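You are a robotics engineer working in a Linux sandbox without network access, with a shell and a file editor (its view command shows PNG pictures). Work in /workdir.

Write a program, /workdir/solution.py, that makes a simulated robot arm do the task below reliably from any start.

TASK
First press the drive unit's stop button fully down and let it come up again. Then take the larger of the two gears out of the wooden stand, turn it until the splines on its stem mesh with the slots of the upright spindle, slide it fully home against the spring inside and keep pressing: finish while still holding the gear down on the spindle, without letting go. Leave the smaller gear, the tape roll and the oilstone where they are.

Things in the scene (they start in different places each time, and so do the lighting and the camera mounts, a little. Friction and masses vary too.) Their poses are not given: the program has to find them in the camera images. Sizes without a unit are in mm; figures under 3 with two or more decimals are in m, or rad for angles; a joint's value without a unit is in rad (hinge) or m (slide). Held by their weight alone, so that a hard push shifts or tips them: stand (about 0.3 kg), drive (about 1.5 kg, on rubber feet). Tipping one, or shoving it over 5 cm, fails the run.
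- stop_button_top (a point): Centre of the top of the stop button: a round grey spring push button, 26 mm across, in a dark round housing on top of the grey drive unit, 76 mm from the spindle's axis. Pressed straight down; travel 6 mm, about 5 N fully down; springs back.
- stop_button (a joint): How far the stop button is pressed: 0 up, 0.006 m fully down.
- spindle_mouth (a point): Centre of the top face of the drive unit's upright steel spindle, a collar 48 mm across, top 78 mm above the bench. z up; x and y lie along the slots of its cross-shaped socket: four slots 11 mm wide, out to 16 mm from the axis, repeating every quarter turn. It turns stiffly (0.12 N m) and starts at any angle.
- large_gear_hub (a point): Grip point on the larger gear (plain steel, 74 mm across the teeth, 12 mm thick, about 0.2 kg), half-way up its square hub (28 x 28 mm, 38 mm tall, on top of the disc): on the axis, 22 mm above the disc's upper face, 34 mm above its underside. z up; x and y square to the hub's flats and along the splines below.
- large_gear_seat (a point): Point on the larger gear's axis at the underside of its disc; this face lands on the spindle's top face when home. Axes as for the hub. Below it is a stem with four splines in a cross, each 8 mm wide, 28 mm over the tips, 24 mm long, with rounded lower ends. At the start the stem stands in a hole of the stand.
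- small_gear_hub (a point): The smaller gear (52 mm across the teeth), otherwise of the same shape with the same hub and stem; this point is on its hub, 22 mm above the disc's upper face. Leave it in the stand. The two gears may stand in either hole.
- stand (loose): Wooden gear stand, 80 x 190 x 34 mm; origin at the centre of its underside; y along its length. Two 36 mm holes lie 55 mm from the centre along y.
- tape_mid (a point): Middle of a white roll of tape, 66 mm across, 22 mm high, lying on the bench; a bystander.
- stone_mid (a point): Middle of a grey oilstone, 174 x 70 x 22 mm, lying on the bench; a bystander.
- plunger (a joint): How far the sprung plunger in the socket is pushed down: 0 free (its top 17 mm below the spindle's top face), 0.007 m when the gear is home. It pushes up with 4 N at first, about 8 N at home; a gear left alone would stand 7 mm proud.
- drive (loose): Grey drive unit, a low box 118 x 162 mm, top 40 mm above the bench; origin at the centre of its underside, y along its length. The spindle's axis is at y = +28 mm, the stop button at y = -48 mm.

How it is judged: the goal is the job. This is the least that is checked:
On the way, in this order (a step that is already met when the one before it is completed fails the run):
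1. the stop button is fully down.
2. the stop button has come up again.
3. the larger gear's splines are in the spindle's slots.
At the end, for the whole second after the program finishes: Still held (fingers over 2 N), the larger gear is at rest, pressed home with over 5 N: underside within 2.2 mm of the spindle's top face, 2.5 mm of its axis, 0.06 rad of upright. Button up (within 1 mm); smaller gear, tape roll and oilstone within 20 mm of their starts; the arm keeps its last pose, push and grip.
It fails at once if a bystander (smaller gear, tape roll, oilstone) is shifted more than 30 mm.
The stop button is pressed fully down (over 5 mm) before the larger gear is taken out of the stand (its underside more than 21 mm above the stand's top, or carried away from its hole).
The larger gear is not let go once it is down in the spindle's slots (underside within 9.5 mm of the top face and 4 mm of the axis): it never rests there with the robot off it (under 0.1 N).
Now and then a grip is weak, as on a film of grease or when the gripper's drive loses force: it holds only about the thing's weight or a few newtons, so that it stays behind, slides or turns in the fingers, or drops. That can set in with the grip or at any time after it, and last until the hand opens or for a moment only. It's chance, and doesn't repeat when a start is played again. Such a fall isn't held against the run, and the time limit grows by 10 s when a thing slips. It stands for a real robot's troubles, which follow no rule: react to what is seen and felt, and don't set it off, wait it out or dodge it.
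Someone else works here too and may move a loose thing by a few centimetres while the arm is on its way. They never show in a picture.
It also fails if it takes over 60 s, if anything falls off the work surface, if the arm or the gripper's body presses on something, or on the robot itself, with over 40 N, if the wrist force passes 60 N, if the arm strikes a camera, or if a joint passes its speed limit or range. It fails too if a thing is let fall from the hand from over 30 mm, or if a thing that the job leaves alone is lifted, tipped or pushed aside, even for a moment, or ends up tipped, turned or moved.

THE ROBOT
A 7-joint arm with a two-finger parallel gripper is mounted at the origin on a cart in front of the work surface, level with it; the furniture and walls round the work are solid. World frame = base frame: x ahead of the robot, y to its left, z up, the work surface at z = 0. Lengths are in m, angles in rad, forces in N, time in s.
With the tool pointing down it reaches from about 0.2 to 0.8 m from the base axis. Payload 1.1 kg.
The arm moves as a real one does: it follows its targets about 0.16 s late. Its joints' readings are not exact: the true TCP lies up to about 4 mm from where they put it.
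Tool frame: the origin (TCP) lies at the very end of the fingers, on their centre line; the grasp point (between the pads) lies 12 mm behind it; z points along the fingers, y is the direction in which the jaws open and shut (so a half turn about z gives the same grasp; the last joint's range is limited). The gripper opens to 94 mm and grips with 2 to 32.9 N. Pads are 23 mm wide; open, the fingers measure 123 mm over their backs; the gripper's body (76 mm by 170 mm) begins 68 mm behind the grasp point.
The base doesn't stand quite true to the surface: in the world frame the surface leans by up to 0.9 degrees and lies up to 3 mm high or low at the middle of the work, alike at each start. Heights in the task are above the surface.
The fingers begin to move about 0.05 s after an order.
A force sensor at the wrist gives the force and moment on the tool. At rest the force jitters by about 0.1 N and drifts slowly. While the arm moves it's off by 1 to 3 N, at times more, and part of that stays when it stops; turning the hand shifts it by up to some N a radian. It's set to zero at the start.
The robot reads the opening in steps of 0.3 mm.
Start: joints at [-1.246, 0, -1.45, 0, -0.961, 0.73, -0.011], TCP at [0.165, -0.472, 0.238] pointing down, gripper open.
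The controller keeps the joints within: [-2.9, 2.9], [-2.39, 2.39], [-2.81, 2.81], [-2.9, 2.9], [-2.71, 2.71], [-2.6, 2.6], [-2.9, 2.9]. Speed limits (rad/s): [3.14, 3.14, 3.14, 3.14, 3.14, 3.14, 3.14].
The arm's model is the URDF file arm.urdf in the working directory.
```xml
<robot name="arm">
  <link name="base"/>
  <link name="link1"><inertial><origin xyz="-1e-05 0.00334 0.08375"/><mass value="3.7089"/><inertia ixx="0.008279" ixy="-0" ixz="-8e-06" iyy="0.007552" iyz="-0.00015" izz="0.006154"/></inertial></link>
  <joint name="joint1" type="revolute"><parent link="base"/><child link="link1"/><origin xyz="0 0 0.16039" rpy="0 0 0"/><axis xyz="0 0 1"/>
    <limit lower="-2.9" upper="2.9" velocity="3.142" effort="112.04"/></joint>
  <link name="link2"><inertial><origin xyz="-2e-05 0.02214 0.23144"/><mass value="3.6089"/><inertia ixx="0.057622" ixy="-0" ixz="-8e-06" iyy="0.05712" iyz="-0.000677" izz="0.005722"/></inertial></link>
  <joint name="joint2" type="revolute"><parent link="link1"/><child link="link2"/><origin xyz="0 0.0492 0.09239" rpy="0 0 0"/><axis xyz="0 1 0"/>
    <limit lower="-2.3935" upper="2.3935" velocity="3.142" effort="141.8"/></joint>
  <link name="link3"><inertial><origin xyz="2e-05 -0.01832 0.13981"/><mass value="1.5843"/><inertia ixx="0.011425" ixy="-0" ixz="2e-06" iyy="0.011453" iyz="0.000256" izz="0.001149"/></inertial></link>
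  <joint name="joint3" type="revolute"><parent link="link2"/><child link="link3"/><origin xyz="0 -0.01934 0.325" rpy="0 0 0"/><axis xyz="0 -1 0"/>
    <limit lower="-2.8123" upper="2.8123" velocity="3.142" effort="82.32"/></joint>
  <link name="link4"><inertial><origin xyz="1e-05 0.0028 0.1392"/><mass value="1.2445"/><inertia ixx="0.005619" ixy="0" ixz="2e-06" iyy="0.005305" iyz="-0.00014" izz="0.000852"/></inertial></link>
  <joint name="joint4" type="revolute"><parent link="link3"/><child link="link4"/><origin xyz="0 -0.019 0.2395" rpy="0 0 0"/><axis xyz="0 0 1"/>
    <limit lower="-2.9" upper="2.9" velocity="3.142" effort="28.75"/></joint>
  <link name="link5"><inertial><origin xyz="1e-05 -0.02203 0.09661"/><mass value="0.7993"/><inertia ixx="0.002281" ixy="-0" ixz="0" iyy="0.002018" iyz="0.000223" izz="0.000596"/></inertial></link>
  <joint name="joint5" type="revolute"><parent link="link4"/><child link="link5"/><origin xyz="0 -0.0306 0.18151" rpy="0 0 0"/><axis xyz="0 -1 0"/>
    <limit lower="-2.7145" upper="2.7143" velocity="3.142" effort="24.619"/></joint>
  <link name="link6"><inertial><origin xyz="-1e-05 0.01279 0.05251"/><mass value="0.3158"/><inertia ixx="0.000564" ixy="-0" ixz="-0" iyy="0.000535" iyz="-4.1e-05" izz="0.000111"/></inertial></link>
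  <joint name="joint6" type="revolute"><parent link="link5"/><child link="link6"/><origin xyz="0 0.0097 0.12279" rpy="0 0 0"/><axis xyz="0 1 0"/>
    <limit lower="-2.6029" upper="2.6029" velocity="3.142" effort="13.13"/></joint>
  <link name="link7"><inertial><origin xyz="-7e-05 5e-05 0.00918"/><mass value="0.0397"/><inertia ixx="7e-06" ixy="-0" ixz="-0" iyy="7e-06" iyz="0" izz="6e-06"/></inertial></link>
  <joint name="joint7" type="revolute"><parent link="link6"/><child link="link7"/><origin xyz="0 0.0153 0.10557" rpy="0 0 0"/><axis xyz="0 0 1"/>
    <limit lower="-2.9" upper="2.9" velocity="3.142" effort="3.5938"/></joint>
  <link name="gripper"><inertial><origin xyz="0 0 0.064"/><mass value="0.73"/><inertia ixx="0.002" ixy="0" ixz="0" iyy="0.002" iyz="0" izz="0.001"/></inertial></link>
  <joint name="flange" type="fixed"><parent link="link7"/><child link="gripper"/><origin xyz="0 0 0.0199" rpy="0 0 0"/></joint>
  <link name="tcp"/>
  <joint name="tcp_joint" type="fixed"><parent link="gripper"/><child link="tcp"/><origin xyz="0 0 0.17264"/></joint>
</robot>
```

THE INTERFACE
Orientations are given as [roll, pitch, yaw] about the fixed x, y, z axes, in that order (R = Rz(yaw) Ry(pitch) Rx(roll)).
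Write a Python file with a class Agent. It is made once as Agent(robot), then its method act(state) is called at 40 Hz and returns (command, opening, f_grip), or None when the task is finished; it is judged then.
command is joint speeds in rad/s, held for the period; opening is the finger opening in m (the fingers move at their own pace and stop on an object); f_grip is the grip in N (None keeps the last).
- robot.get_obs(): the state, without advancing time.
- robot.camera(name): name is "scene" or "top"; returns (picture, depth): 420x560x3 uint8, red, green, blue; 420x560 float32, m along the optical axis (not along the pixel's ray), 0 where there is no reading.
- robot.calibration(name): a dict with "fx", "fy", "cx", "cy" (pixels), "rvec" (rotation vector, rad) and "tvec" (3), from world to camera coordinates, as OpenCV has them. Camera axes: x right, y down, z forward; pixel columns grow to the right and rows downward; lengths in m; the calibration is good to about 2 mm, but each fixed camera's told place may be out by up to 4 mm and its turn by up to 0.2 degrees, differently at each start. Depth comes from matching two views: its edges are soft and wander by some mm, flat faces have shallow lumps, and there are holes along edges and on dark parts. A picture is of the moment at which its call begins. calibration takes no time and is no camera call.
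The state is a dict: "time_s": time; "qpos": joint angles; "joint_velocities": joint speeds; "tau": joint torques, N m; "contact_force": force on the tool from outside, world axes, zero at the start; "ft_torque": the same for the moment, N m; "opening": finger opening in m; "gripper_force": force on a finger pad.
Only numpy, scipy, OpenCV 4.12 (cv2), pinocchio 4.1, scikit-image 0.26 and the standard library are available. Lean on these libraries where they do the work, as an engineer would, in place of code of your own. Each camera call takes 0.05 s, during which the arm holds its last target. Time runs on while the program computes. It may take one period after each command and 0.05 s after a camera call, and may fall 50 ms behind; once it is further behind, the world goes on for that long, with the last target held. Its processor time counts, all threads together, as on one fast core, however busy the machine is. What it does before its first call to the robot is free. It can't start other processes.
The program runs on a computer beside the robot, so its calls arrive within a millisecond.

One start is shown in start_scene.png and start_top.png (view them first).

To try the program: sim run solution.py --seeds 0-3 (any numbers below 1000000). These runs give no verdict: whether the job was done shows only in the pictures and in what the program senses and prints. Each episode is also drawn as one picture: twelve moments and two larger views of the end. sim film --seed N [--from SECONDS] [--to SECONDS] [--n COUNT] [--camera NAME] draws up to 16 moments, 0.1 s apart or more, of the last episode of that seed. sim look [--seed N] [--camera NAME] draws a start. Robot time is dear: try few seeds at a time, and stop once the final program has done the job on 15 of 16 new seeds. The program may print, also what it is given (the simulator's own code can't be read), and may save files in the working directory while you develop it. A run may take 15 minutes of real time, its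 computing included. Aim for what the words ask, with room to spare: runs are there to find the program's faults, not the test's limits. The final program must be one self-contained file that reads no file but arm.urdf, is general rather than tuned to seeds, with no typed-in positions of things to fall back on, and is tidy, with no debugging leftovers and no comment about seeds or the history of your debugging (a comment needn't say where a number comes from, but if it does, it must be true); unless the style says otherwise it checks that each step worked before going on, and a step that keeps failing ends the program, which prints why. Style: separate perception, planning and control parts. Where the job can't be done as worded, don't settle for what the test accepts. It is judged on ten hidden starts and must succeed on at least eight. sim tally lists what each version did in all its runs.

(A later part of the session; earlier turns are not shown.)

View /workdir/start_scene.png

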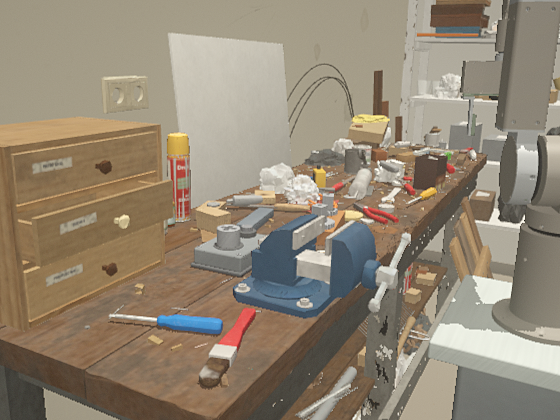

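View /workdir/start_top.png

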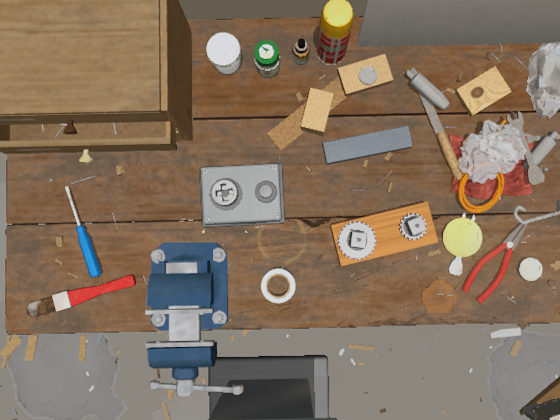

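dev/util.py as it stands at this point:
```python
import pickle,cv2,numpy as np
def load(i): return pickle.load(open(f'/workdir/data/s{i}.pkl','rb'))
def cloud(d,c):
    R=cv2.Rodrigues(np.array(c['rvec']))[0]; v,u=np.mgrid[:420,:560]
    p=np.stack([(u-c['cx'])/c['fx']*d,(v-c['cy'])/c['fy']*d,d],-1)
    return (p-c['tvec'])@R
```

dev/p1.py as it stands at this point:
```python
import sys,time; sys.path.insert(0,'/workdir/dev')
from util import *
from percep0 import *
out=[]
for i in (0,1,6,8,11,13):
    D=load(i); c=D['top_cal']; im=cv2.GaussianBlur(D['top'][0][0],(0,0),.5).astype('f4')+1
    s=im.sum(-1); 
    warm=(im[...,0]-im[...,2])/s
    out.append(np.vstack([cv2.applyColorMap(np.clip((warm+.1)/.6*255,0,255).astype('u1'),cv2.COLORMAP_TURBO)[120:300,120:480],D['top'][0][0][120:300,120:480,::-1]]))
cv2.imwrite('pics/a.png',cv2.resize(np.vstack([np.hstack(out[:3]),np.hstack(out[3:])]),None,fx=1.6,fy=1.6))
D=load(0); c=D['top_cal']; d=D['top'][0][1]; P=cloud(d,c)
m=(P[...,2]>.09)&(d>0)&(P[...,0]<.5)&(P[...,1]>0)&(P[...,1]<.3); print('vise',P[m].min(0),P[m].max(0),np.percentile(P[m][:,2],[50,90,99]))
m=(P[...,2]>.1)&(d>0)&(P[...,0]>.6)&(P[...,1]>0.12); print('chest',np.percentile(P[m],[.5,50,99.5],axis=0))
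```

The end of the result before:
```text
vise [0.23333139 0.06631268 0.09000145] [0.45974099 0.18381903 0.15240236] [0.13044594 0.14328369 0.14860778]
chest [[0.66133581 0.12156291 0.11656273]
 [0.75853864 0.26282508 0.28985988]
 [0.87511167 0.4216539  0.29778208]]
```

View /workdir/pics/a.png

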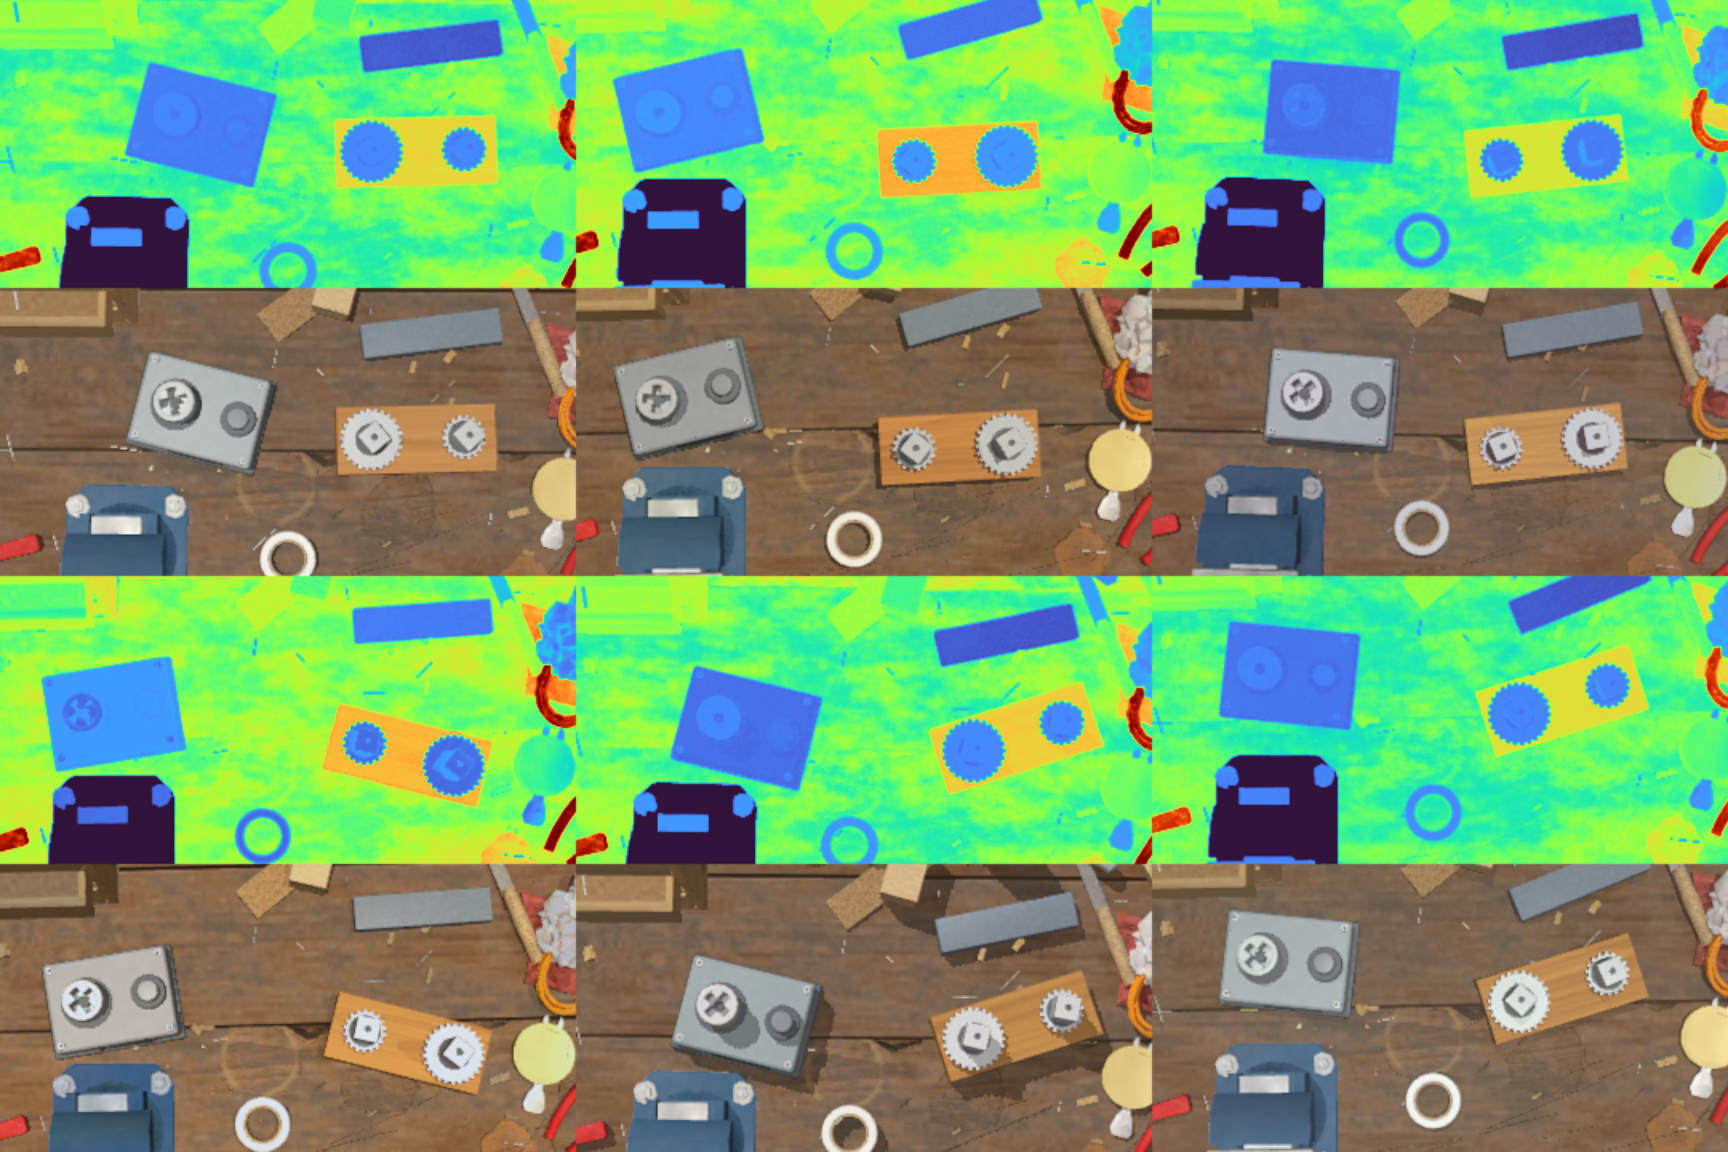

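```bash
cd /workdir; cat > dev/part_a.py <<'E'
"""Press the drive's stop button, then seat the larger gear on the spindle and hold it home.

Perception   finds the drive and the gear in the top camera's pictures.
Planning     solves the arm's kinematics and picks hand poses that clear the clutter.
Control      turns poses into joint speeds and makes the guarded moves.
Job          runs the steps, checks each one and retries those that failed.

Lengths are in m, angles in rad, forces in N. Heights are above the bench.
"""
from dataclasses import dataclass

import cv2
import numpy as np
import pinocchio as pin
from scipy import ndimage, optimize
from scipy.spatial.transform import Rotation

DT = 1 / 40
QUARTER = np.pi / 2

DRIVE_SIZE, DRIVE_TOP = (0.118, 0.162), 0.040
SPINDLE_Y, SPINDLE_RADIUS, SPINDLE_TOP = 0.028, 0.024, 0.078
SLOT_WIDTH, SLOT_REACH = 0.011, 0.016
BUTTON_Y, BUTTON_RADIUS, BUTTON_TRAVEL = -0.048, 0.013, 0.006
BUTTON_TOP = 0.060
STAND_SIZE, STAND_TOP, HOLE_Y = (0.080, 0.190), 0.034, 0.055
GEAR_RADIUS, SMALL_GEAR_RADIUS, DISC_THICKNESS = 0.037, 0.026, 0.012
HUB_WIDTH, HUB_TOP = 0.028, 0.053       # the top is measured from the disc's underside
STEM_LENGTH, PLUNGER_TRAVEL = 0.024, 0.007


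class StepFailed(Exception):
    """A step did not work; the message says why."""


def turn2(angle):
    return np.array([[np.cos(angle), -np.sin(angle)], [np.sin(angle), np.cos(angle)]])


def heading(angle):
    return np.array([np.cos(angle), np.sin(angle)])


def wrap(angle, period):
    return (angle + period / 2) % period - period / 2


# ======================================================================================
# Perception
# ======================================================================================

class Bench:
    """The work surface: a plane that passes through z = 0 at the middle of the work."""

    def __init__(self, slope, middle):
        self.slope, self.middle = slope, middle
        self.normal = np.append(-slope, 1) / np.sqrt(1 + slope @ slope)

    def point(self, xy, height):
        xy = np.asarray(xy)
        return np.concatenate([xy, ((xy - self.middle) @ self.slope + height)[..., None]], -1)

    def height(self, point):
        return point[..., 2] - (point[..., :2] - self.middle) @ self.slope


class Camera:
    """Takes pictures, and corrects the depth's scale so that the bench lies where it should."""

    def __init__(self, robot, name):
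        self.robot, self.name = robot, name
        cal = robot.calibration(name)
        self.focal, self.centre = np.array([cal["fx"], cal["fy"]]), np.array([cal["cx"], cal["cy"]])
        self.rotation = Rotation.from_rotvec(np.ravel(cal["rvec"])).as_matrix()
        self.position = -self.rotation.T @ np.ravel(cal["tvec"])
        self.rays = self.bench = None
        self.depth_scale = 1.0

    def project(self, points):
        local = (points - self.position) @ self.rotation.T
        return local[..., :2] / local[..., 2:] * self.focal + self.centre

    def look(self, frames=2):
        pictures, depths = map(np.array, zip(*(self.robot.camera(self.name) for _ in range(frames))))
        depth = depths.sum(0) / np.maximum((depths > 0).sum(0), 1)
        if self.bench is None:
            self._find_bench(depth)
        points = self.position + self.rays * (depth * self.depth_scale)[..., None]
        return View(self, pictures.mean(0, dtype=np.float32), points, depth > 0)

    def _find_bench(self, depth):
        pixels = np.dstack(np.meshgrid(np.arange(depth.shape[1]), np.arange(depth.shape[0])))
        self.rays = np.dstack([(pixels - self.centre) / self.focal, np.ones(depth.shape)]) @ self.rotation
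        points = (self.position + self.rays * depth[..., None])[depth > 0][::7]
        points = points[(abs(points[:, 2]) < 0.04) & (np.hypot(points[:, 0], points[:, 1]) < 0.85)]
        middle = np.median(points[:, :2], axis=0)
        design = np.column_stack([points[:, :2] - middle, np.ones(len(points))])
        plane = np.array([0, 0, np.median(points[:, 2])])
        for tolerance in (0.015, 0.008, 0.005, 0.005, 0.005):
            near = abs(design @ plane - points[:, 2]) < tolerance
            plane = np.linalg.lstsq(design[near], points[near, 2], rcond=None)[0]
        self.depth_scale = self.position[2] / (self.position[2] - plane[2])
        self.bench = Bench(plane[:2], middle)


class View:
    """One picture from above, as layers that can be sampled on planes parallel to the bench."""

    GREY_WARMTH = 0.085     # (red - blue) / (red + green + blue) is below this on metal, above on wood

    def __init__(self, camera, picture, points, valid):
        self.camera, self.points, self.valid = camera, points, valid
        self.brightness = picture.mean(-1)
        self.warmth = (picture[..., 0] - picture[..., 2]) / (picture.sum(-1) + 1)
        self.grey = (abs(self.warmth) < self.GREY_WARMTH).astype(np.float32)
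        nearest = ndimage.distance_transform_edt(~valid, return_distances=False, return_indices=True)
        self.height = camera.bench.height(points)[tuple(nearest)].astype(np.float32)

    def sample(self, layer, xy, height):
        pixels = self.camera.project(self.camera.bench.point(xy, height))
        return ndimage.map_coordinates(layer, [pixels[..., 1], pixels[..., 0]], order=1, mode="nearest")

    def blobs(self, mask, height):
        """Yields (centre, yaw, size) of the rectangle round each patch; y runs along its length."""
        mask = cv2.morphologyEx(mask.astype(np.uint8), cv2.MORPH_OPEN, np.ones((5, 5), np.uint8))
        bench, camera = self.camera.bench, self.camera
        for contour in cv2.findContours(mask, cv2.RETR_EXTERNAL, cv2.CHAIN_APPROX_NONE)[0]:
            rays = camera.rays[contour[:, 0, 1], contour[:, 0, 0]]
            reach = (height - bench.height(camera.position)) / (rays[:, 2] - rays[:, :2] @ bench.slope)
            outline = camera.position[:2] + rays[:, :2] * reach[:, None]
            centre, size, degrees = cv2.minAreaRect((outline * 1000).astype(np.float32))
            yaw = np.radians(degrees) + (QUARTER if size[0] > size[1] else 0)
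            yield np.array(centre) / 1000, yaw, np.sort(size) / 1000


def grid(half, step):
    ticks = np.arange(-round(half / step), round(half / step) + 1) * step
    return np.dstack(np.meshgrid(ticks, ticks)).reshape(-1, 2)


def circle(radius, count=48):
    """Points and outward normals of a circle."""
    normals = heading(np.arange(count) * 2 * np.pi / count).T
    return radius * normals, normals


def fourfold(points, normals):
    """An outline repeated every quarter turn."""
    return tuple(np.vstack([part @ turn2(k * QUARTER).T for k in range(4)]) for part in (points, normals))


def edge(start, end, normal, count):
    return np.linspace(start, end, count), np.tile(normal, (count, 1))


def joined(*outlines):
    return tuple(np.vstack(parts) for parts in zip(*outlines))


def fit_outline(view, layer, outline, height, guess, reach, yaws=(0.0,), free_yaw=False):
    """Places an outline where `layer` drops most along its normals: returns (xy, yaw, contrast)."""
    points, normals = outline
    pairs = np.stack([points - 0.0011 * normals, points + 0.0011 * normals])

    def contrast(centres, yaw):
        inner, outer = view.sample(layer, centres[:, None] + (pairs @ turn2(yaw).T)[:, None], height)
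        return np.tanh(inner - outer).mean(-1)

    centres = guess + grid(reach, 0.001)
    scores = np.array([contrast(centres, yaw) for yaw in yaws])
    k, i = np.unravel_index(scores.argmax(), scores.shape)

    def pose(step):
        return centres[i] + 0.001 * step[:2], yaws[k] + (0.05 * step[2] if free_yaw else 0)

    def cost(step):
        xy, yaw = pose(step)
        return -contrast(xy[None], yaw)[0]

    n = 3 if free_yaw else 2
    best = optimize.minimize(cost, np.zeros(n), method="Nelder-Mead", options=dict(
        initial_simplex=np.vstack([np.zeros(n), 0.5 * np.eye(n)]), xatol=0.03, fatol=1e-3))
    return *pose(best.x), -best.fun


QUARTER_YAWS = np.radians(np.arange(0, 90, 4))
SOCKET_LANDS = fourfold(*joined(
    edge((0.007, SLOT_WIDTH / 2), (SLOT_REACH - 0.001, SLOT_WIDTH / 2), (0, -1), 6),
    edge((0.007, -SLOT_WIDTH / 2), (SLOT_REACH - 0.001, -SLOT_WIDTH / 2), (0, 1), 6),
    edge((SLOT_REACH, -0.004), (SLOT_REACH, 0.004), (-1, 0), 4)))
HUB_FLATS = fourfold(*edge((HUB_WIDTH / 2, -0.011), (HUB_WIDTH / 2, 0.011), (1, 0), 12))


@dataclass
class Drive:
    spindle: np.ndarray
    slot_yaw: float
    button: np.ndarray
    centre: np.ndarray
    yaw: float
    view: View


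@dataclass
class Gear:
    axis: np.ndarray
    yaw: float
    seat_height: float
    view: View


def find_drive(view):
    """The grey box by its size, then the spindle, its slots and the button by their edges."""
    raised = (view.grey > 0) & (view.height > 0.012) & (view.height < 0.11)
    boxes = [(abs(size - DRIVE_SIZE).max(), centre, yaw) for centre, yaw, size in view.blobs(raised, DRIVE_TOP)]
    misfit, centre, yaw = min(boxes, key=lambda box: box[0], default=(np.inf, None, None))
    if misfit > 0.018:
        raise StepFailed("the drive unit is not to be seen")

    def spindle_height(end):
        return view.sample(view.height, centre + turn2(end) @ (0, SPINDLE_Y) + circle(0.016)[0], SPINDLE_TOP).mean()

    yaw = max((yaw, yaw + np.pi), key=spindle_height)
    shade = view.brightness / (0.25 * np.median(view.sample(view.brightness, centre + grid(0.05, 0.01), DRIVE_TOP)))
    collar = circle(SPINDLE_RADIUS)
    spindle, _, rim = fit_outline(view, shade, collar, SPINDLE_TOP, centre + turn2(yaw) @ (0, SPINDLE_Y), 0.008)
    _, slot_yaw, slots = fit_outline(view, shade, SOCKET_LANDS, SPINDLE_TOP, spindle, 0.001, QUARTER_YAWS, True)
    button, _, cap = fit_outline(view, shade, circle(BUTTON_RADIUS), BUTTON_TOP,
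                                 spindle + turn2(yaw) @ (0, BUTTON_Y - SPINDLE_Y), 0.005)
    view.dbg = (rim, slots, cap, misfit)
    if min(rim, slots, cap) < 0.12:
        raise StepFailed("the spindle and the button are not clear in the picture")
    return Drive(spindle, slot_yaw, button, centre, yaw, view)


def find_gear(view):
    """The larger gear: a grey disc of the right size with a hub standing up in its middle."""
    raised = (view.grey > 0) & (view.height > 0.012) & (view.height < 0.11)
    disc_top = STAND_TOP + DISC_THICKNESS
    for centre, _, size in view.blobs(raised, disc_top):
        if abs(size - 2 * GEAR_RADIUS + 0.005).max() > 0.008:
            continue
        shade = view.brightness / (0.25 * np.median(view.sample(view.brightness, centre + circle(0.028)[0], disc_top)))
        points, normals = circle(0.0035, 12)
        hub = joined(HUB_FLATS, (points, -normals))
        axis, yaw, contrast = fit_outline(view, shade, hub, STAND_TOP + HUB_TOP, centre, 0.003, QUARTER_YAWS, True)
        view.dbg = (contrast, size, (axis-centre)*1000)
        if contrast > 0.25:
            return Gear(axis, yaw, STAND_TOP, view)
    raise StepFailed("the larger gear is not to be seen")
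E
cat > dev/test_p.py <<'E'
import sys,time; sys.path.insert(0,'/workdir/dev')
from util import *
from part_a import *
import part_a as S
class R:
    def __init__(s,D): s.D=D; s.k=0
    def calibration(s,n): return s.D[n+'_cal']
    def camera(s,n): s.k+=1; return s.D[n][s.k%len(s.D[n])]
def crop(v,xy,h,outl,yaw):
    g=grid(.032,.00032); n=int(len(g)**.5)
    im=cv2.cvtColor(v.sample(v.brightness,xy+g,h).reshape(n,n).astype('u1'),cv2.COLOR_GRAY2BGR)
    for p in outl[0]@turn2(yaw).T: cv2.circle(im,tuple(np.round(p/.00032+n//2).astype(int)),1,(0,0,255),-1)
    return im
T=[]; np.set_printoptions(precision=3,suppress=True)
for i in range(16):
    c=Camera(R(load(i)),'top'); t=time.process_time(); v=c.look(); t1=time.process_time(); d=find_drive(v); a=v.dbg; t2=time.process_time(); g=find_gear(v)
    print(i,d.spindle,np.array(a),(turn2(-d.yaw)@(d.button-d.spindle)*1e3).round(1),(turn2(-d.yaw)@(d.spindle-d.centre)*1e3).round(1),round(float(v.sample(v.height,d.button+grid(.004,.002),.06).mean()),4),'|',g.axis,round(v.dbg[0],2),*v.dbg[1:],np.diff([t,t1,t2,time.process_time()]))
    T.append(np.hstack([crop(v,d.spindle,SPINDLE_TOP,joined(SOCKET_LANDS,circle(.024)),d.slot_yaw),crop(v,d.button,BUTTON_TOP,circle(.013),0),crop(v,g.axis,.087,HUB_FLATS,g.yaw)]))
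T+=T[:2]
cv2.imwrite('pics/a.png',np.vstack([np.hstack(T[k*3:k*3+3]) for k in range(6)]))
E
python dev/test_p.py
```

View /workdir/pics/a.png

```text
0 [0.595 0.059] [0.854 0.757 0.364 0.004] [  1.  -74.7] [ 2.3 29.4] 0.0605 | [ 0.553 -0.173] 0.72 [0.066 0.067] [-0.557 -0.194] [0.083 0.022 0.023]
1 [0.571 0.144] [0.791 0.713 0.468 0.005] [  1.8 -75.3] [ 2.2 30.9] 0.0615 | [ 0.512 -0.262] 0.55 [0.066 0.066] [-0.017 -0.295] [0.069 0.02  0.022]
2 [0.579 0.063] [0.872 0.891 0.586 0.004] [  0.6 -75.2] [ 1.8 29.6] 0.059 | [ 0.549 -0.202] 0.76 [0.066 0.066] [-1.775  0.032] [0.069 0.024 0.022]
3 [0.562 0.052] [0.858 0.538 0.517 0.006] [  0.8 -75.2] [ 2.3 28.2] 0.0574 | [ 0.505 -0.186] 0.63 [0.065 0.065] [-0.769  0.065] [0.053 0.022 0.02 ]
4 [0.599 0.088] [0.792 0.72  0.358 0.005] [  1.3 -74.4] [ 2.2 30.4] 0.0571 | [ 0.518 -0.265] 0.59 [0.066 0.066] [-0.913  0.147] [0.057 0.02  0.02 ]
5 [0.593 0.093] [0.88  0.706 0.517 0.006] [  1.  -75.2] [ 2.7 30. ] 0.0621 | [ 0.538 -0.291] 0.59 [0.066 0.068] [-1.11   0.516] [0.055 0.021 0.024]
6 [0.583 0.067] [0.846 0.75  0.48  0.006] [  0.4 -75.2] [ 3.3 29. ] 0.0576 | [ 0.538 -0.279] 0.6 [0.067 0.068] [-0.97   0.163] [0.052 0.02  0.023]
7 [0.589 0.089] [0.863 0.611 0.312 0.004] [  2.5 -75.5] [ 1.7 30.3] 0.06 | [ 0.492 -0.276] 0.6 [0.066 0.067] [-0.901 -0.154] [0.052 0.017 0.019]
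8 [0.568 0.144] [0.851 0.709 0.609 0.008] [  1.  -74.9] [ 2.8 29.3] 0.0574 | [ 0.494 -0.293] 0.56 [0.065 0.067] [-0.573  1.348] [0.055 0.022 0.022]
9 [0.596 0.062] [0.844 0.849 0.635 0.01 ] [  0.9 -75.4] [ 2.5 26.2] 0.0575 | [ 0.575 -0.157] 0.64 [0.066 0.066] [-0.934  0.348] [0.058 0.021 0.022]
10 [0.603 0.053] [0.816 0.69  0.428 0.005] [  0.6 -75.5] [ 2.7 29.5] 0.0562 | [ 0.493 -0.165] 0.69 [0.066 0.066] [-0.429  0.787] [0.058 0.02  0.023]
11 [0.565 0.085] [0.885 0.822 0.526 0.005] [  0.7 -75.2] [ 1.9 30.1] 0.0556 | [ 0.531 -0.214] 0.62 [0.066 0.068] [-1.257  0.372] [0.061 0.02  0.023]
12 [0.574 0.142] [0.807 0.609 0.311 0.007] [  1.  -73.8] [ 1.7 29.8] 0.0639 | [ 0.482 -0.168] 0.74 [0.066 0.066] [-0.809  0.274] [0.059 0.021 0.021]
13 [0.599 0.13 ] [0.76  0.678 0.41  0.002] [  1.8 -75. ] [ 1.9 32. ] 0.0625 | [ 0.541 -0.174] 0.65 [0.066 0.067] [-1.114  1.235] [0.054 0.02  0.023]
14 [0.586 0.075] [0.886 0.796 0.618 0.004] [  0.2 -75.7] [ 3.2 29.6] 0.0586 | [ 0.522 -0.157] 0.73 [0.066 0.068] [-1.006  0.341] [0.053 0.02  0.022]
15 [0.592 0.127] [0.852 0.729 0.451 0.003] [  0.9 -75.1] [ 2.4 32.1] 0.0648 | [ 0.492 -0.163] 0.71 [0.066 0.066] [-0.906 -0.621] [0.054 0.018 0.019]
```

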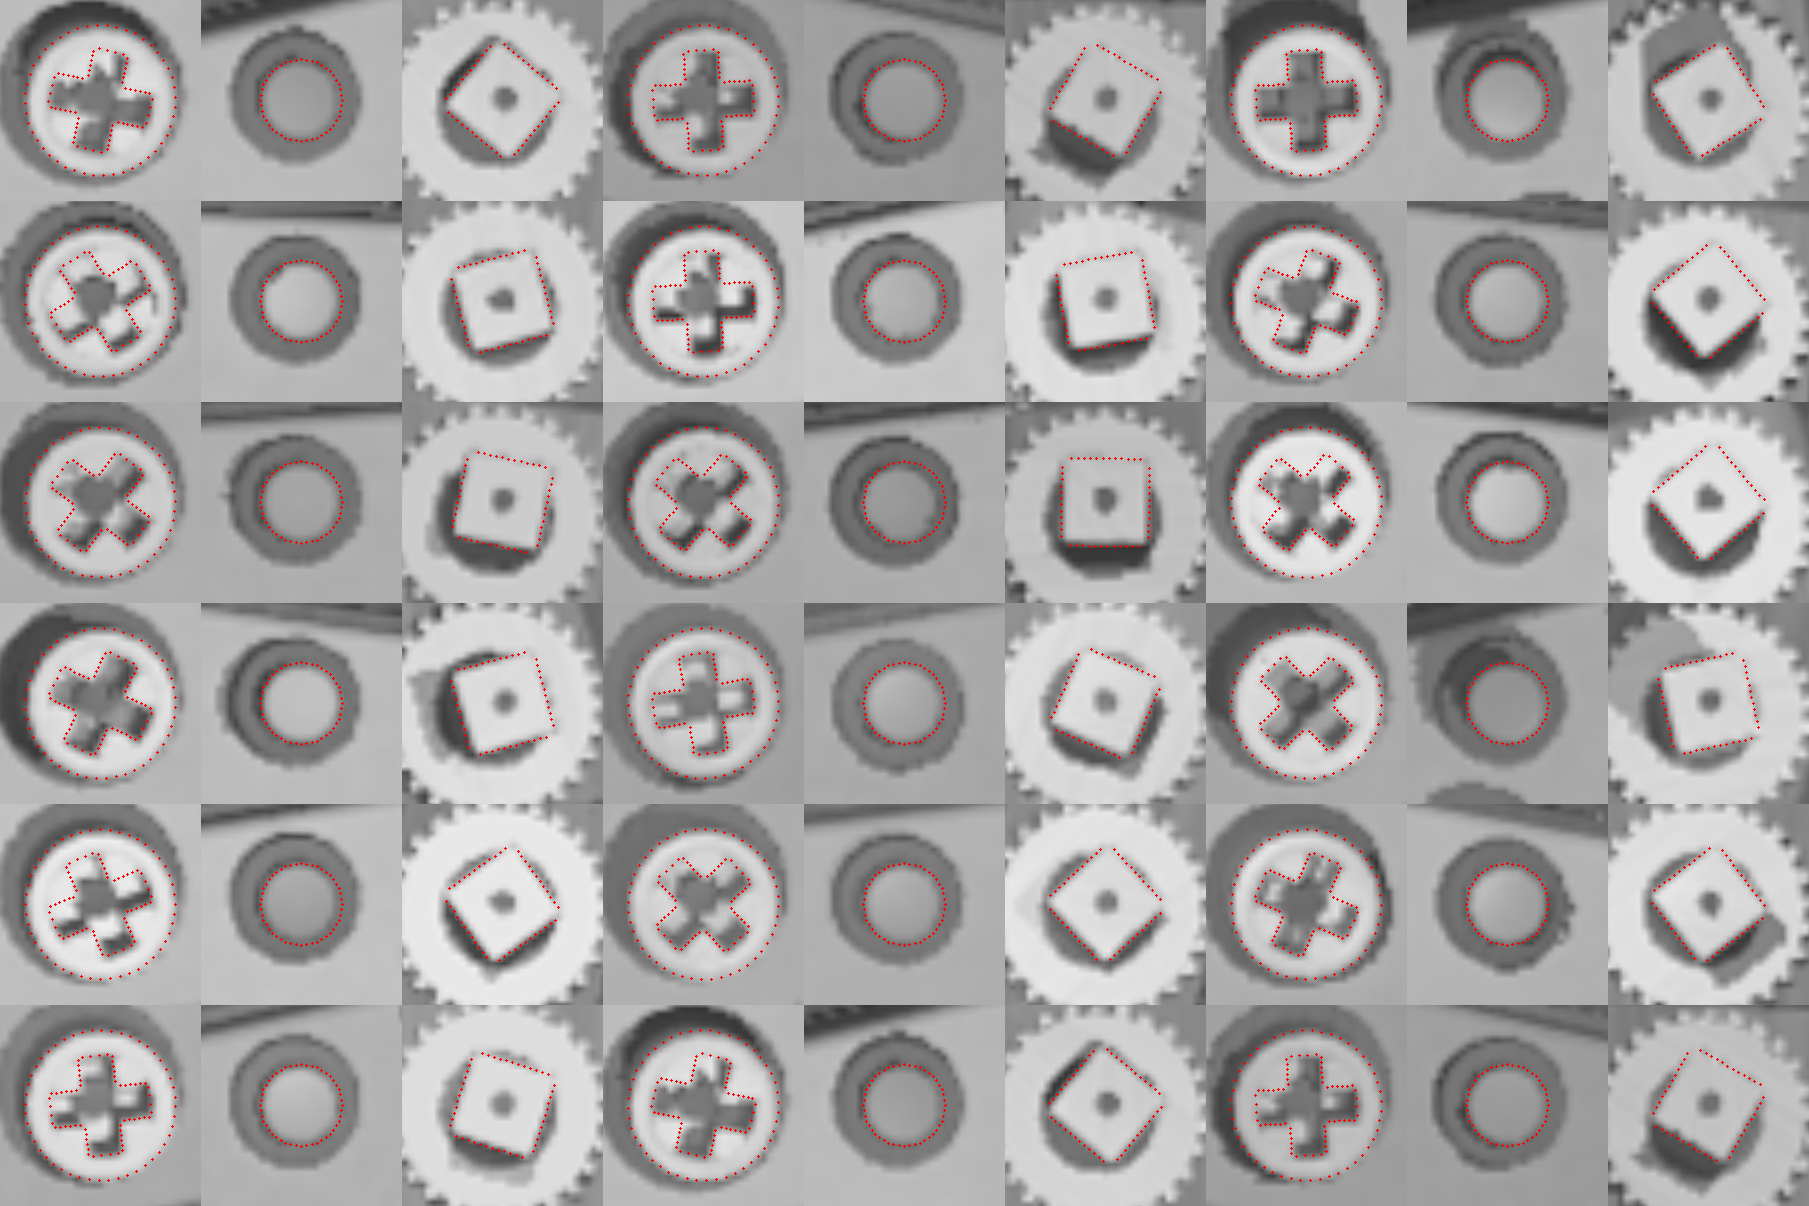

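```bash
cd /workdir; cat > dev/exp1.py <<'E'
import sys; 
exec(open('/workdir/dev/part_a.py').read())
import pickle
class Agent:
    def __init__(s,robot):
        s.m=pin.buildModelFromUrdf('arm.urdf'); s.d=s.m.createData(); s.f=s.m.getFrameId('tcp')
        s.r=robot; s.st=robot.get_obs(); s.q=s.st['qpos'].copy(); s.op=.094; s.fg=10; s.log=[]; s.tag=''; s.pics={}
        s.p,R=s.fk(s.q); s.yaw=s.q[0]-s.q[6]; s.g=s.run()
    def fk(s,q):
        pin.framesForwardKinematics(s.m,s.d,q); T=s.d.oMf[s.f]; return T.translation.copy(),T.rotation.copy()
    def step(s):
        R=Rotation.from_euler('yz',[np.pi,s.yaw]).as_matrix(); q=s.q.copy()
        for _ in range(3):
            p,R0=s.fk(q); J=pin.computeFrameJacobian(s.m,s.d,q,s.f,pin.LOCAL_WORLD_ALIGNED); J[:,4]=0
            e=np.r_[s.p-p,pin.log3(R@R0.T)]; q+=J.T@np.linalg.solve(J@J.T+1e-6*np.eye(6),e)
        v=(q-s.q)/DT; s.q=q
        yield v
    def move(s,p,yaw,T):
        p0,y0=s.p.copy(),s.yaw; n=int(T/DT)
        for k in range(1,n+1):
            u=k/n; u=u**3*(10-15*u+6*u*u); s.p=p0+(np.array(p)-p0)*u; s.yaw=y0+(yaw-y0)*u
            yield from s.step()
    def wait(s,T):
        for _ in range(int(T/DT)): yield from s.step()
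    def down(s,v,F,zmin):
        f0=s.st['contact_force'][2]
        while s.st['contact_force'][2]-f0<F and s.p[2]>zmin:
            s.p[2]-=v*DT; yield from s.step()
    def pic(s,n): s.pics[n]=(s.r.camera('top'),s.r.camera('scene'),s.st['qpos'])
    def run(s):
        c=Camera(s.r,'top'); v=c.look(); d=find_drive(v); g=find_gear(v); B=c.bench
        print(d.spindle,d.button,g.axis)
        s.op=0; s.tag='go'
        yield from s.move([.42,-.1,.22],0,2.); yield from s.wait(.3); s.pic('mid')
        d=find_drive(c.look()); print(d.spindle)
        yield from s.move(B.point(d.button,.09),0,1.3); yield from s.wait(.5); s.pic('button')
        s.tag='press'; yield from s.down(.015,11,.04); yield from s.wait(.7); s.pic('pressed')
        s.tag='up'; yield from s.move(B.point(d.button,.10),0,1.); s.op=.075
        yield from s.move(B.point(d.spindle,.10),0,1.); yield from s.wait(.3); s.pic('spindle')
        yield from s.move(B.point(d.spindle,.06),0,1.); yield from s.wait(.4)
        s.tag='pinch'; s.op=0; s.fg=2; yield from s.wait(1.2)
        p=s.p.copy()
        yield from s.move(p+[0,.002,0],0,.5); yield from s.wait(.5)
        yield from s.move(p+[0,-.002,0],0,.8); yield from s.wait(.5)
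        s.op=.075; yield from s.wait(.5)
        s.tag='togear'; yield from s.move(B.point(d.spindle,.13),0,.8)
        s.pic('back'); g=find_gear(c.look()); print(g.axis)
        y=wrap(g.yaw-QUARTER+.3,QUARTER)+QUARTER-.3; s.op=.055
        yield from s.move(B.point(g.axis,.11),y,1.6); yield from s.wait(.4); s.pic('gear')
        s.tag='todisc'; yield from s.down(.02,5,.04); yield from s.wait(.5); s.pic('ondisc')
        yield from s.move(s.p+[0,0,.005],y,.4)
        s.tag='grip'; s.op=0; s.fg=2; yield from s.wait(1.); s.fg=30; yield from s.wait(.6)
        s.tag='lift'; yield from s.move(s.p+[0,0,.09],y,1.2); yield from s.wait(.6); s.pic('lifted')
        yield from s.move(B.point(d.spindle,.135),wrap(d.slot_yaw,QUARTER),1.8); yield from s.wait(.5); s.pic('hover')
        s.tag='insert'; yield from s.down(.015,12,.07); yield from s.wait(1); s.pic('in')
    def act(s,st):
        s.st=st
        try: v=next(s.g)
        except StopIteration:
            pickle.dump((s.log,s.pics),open('/workdir/data/exp1.pkl','wb')); return None
        s.log.append(dict(st,tag=s.tag,ref=s.p.copy(),p=s.fk(st['qpos'])[0],qc=s.q.copy(),op=s.op))
        return v,s.op,s.fg
E
sim run dev/exp1.py --seeds 0
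cat > dev/plot.py <<'E'
import pickle,sys,numpy as np,cv2
def plot(log,t0,t1,out):
    L=[l for l in log if t0<=l['time_s']<=t1]; t=np.array([l['time_s'] for l in L]); g=lambda k:np.array([l[k] for l in L])
    rows=[('F',g('contact_force')),('M',g('ft_torque')),('z mm',np.c_[g('ref')[:,2],g('p')[:,2]]*1e3),('ref-p mm',np.clip((g('ref')-g('p'))*1e3,-5,5)),('open,gf',np.c_[g('opening')*1e3,g('gripper_force')])]
    W,H=1700,230; im=np.full((H*len(rows),W,3),255,'u1'); X=lambda t_:(60+(t_-t[0])/(t[-1]-t[0])*(W-70))
    for r,(n,a) in enumerate(rows):
        lo,hi=a.min(),a.max()+1e-9; Y=lambda v:r*H+H-15-(v-lo)/(hi-lo)*(H-30)
        for v in np.linspace(lo,hi,7): cv2.line(im,(60,int(Y(v))),(W,int(Y(v))),(225,)*3); cv2.putText(im,'%.3g'%v,(0,int(Y(v))+4),0,.4,(0,0,0))
        for s in np.arange(np.ceil(t[0]),t[-1]): cv2.line(im,(int(X(s)),r*H),(int(X(s)),r*H+H),(225,)*3); cv2.putText(im,'%d'%s,(int(X(s)),r*H+H-2),0,.4,(0,0,0))
        for k in range(a.shape[1]): cv2.polylines(im,[np.c_[X(t),Y(a[:,k])].astype('i4')],False,[(0,0,255),(0,160,0),(255,0,0)][k],1,cv2.LINE_AA)
        cv2.putText(im,n,(70,r*H+25),0,.6,(0,0,0))
    for i in range(1,len(L)):
        if L[i]['tag']!=L[i-1]['tag']: cv2.putText(im,L[i]['tag'],(int(X(t[i])),12+12*(i%3)),0,.45,(120,0,120))
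    cv2.imwrite(out,im)
if __name__=='__main__':
    log=pickle.load(open(sys.argv[1],'rb'))[0]; plot(log,float(sys.argv[2]),float(sys.argv[3]),'/workdir/pics/plot.png')
E
python dev/plot.py data/exp1.pkl 0 60
python - <<'E'
import pickle,numpy as np,cv2
log,p=pickle.load(open('/workdir/data/exp1.pkl','rb'))
T=[np.vstack([v[0][0][80:330,130:460],v[1][0][80:330,130:460]]) for v in p.values()]; print(list(p))
cv2.imwrite('/workdir/pics/a.png',np.vstack([np.hstack(T[:5]),np.hstack(T[5:10])])[...,::-1])
E
```

View /workdir/pics/plot.png

View /workdir/pics/a.png

```text
seed 0: ran (34.32 s, 0.07 s of it while the program computed)
  peaks (forces smoothed over 0.04 s; joint_speed as a share of its limit): {'wrist_N': 25.52, 'joint_speed': 0.4}
  printed:
    [0.59475599 0.05862808] [ 0.57746053 -0.01409603] [ 0.55268512 -0.17266204]
    [0.59475425 0.05862407]
    [ 0.55267741 -0.17265509]
seed 0 drawn, picture: /workdir/pics/film_19_0.png
1 run
['mid', 'button', 'pressed', 'spindle', 'back', 'gear', 'ondisc', 'lifted', 'hover', 'in']
```

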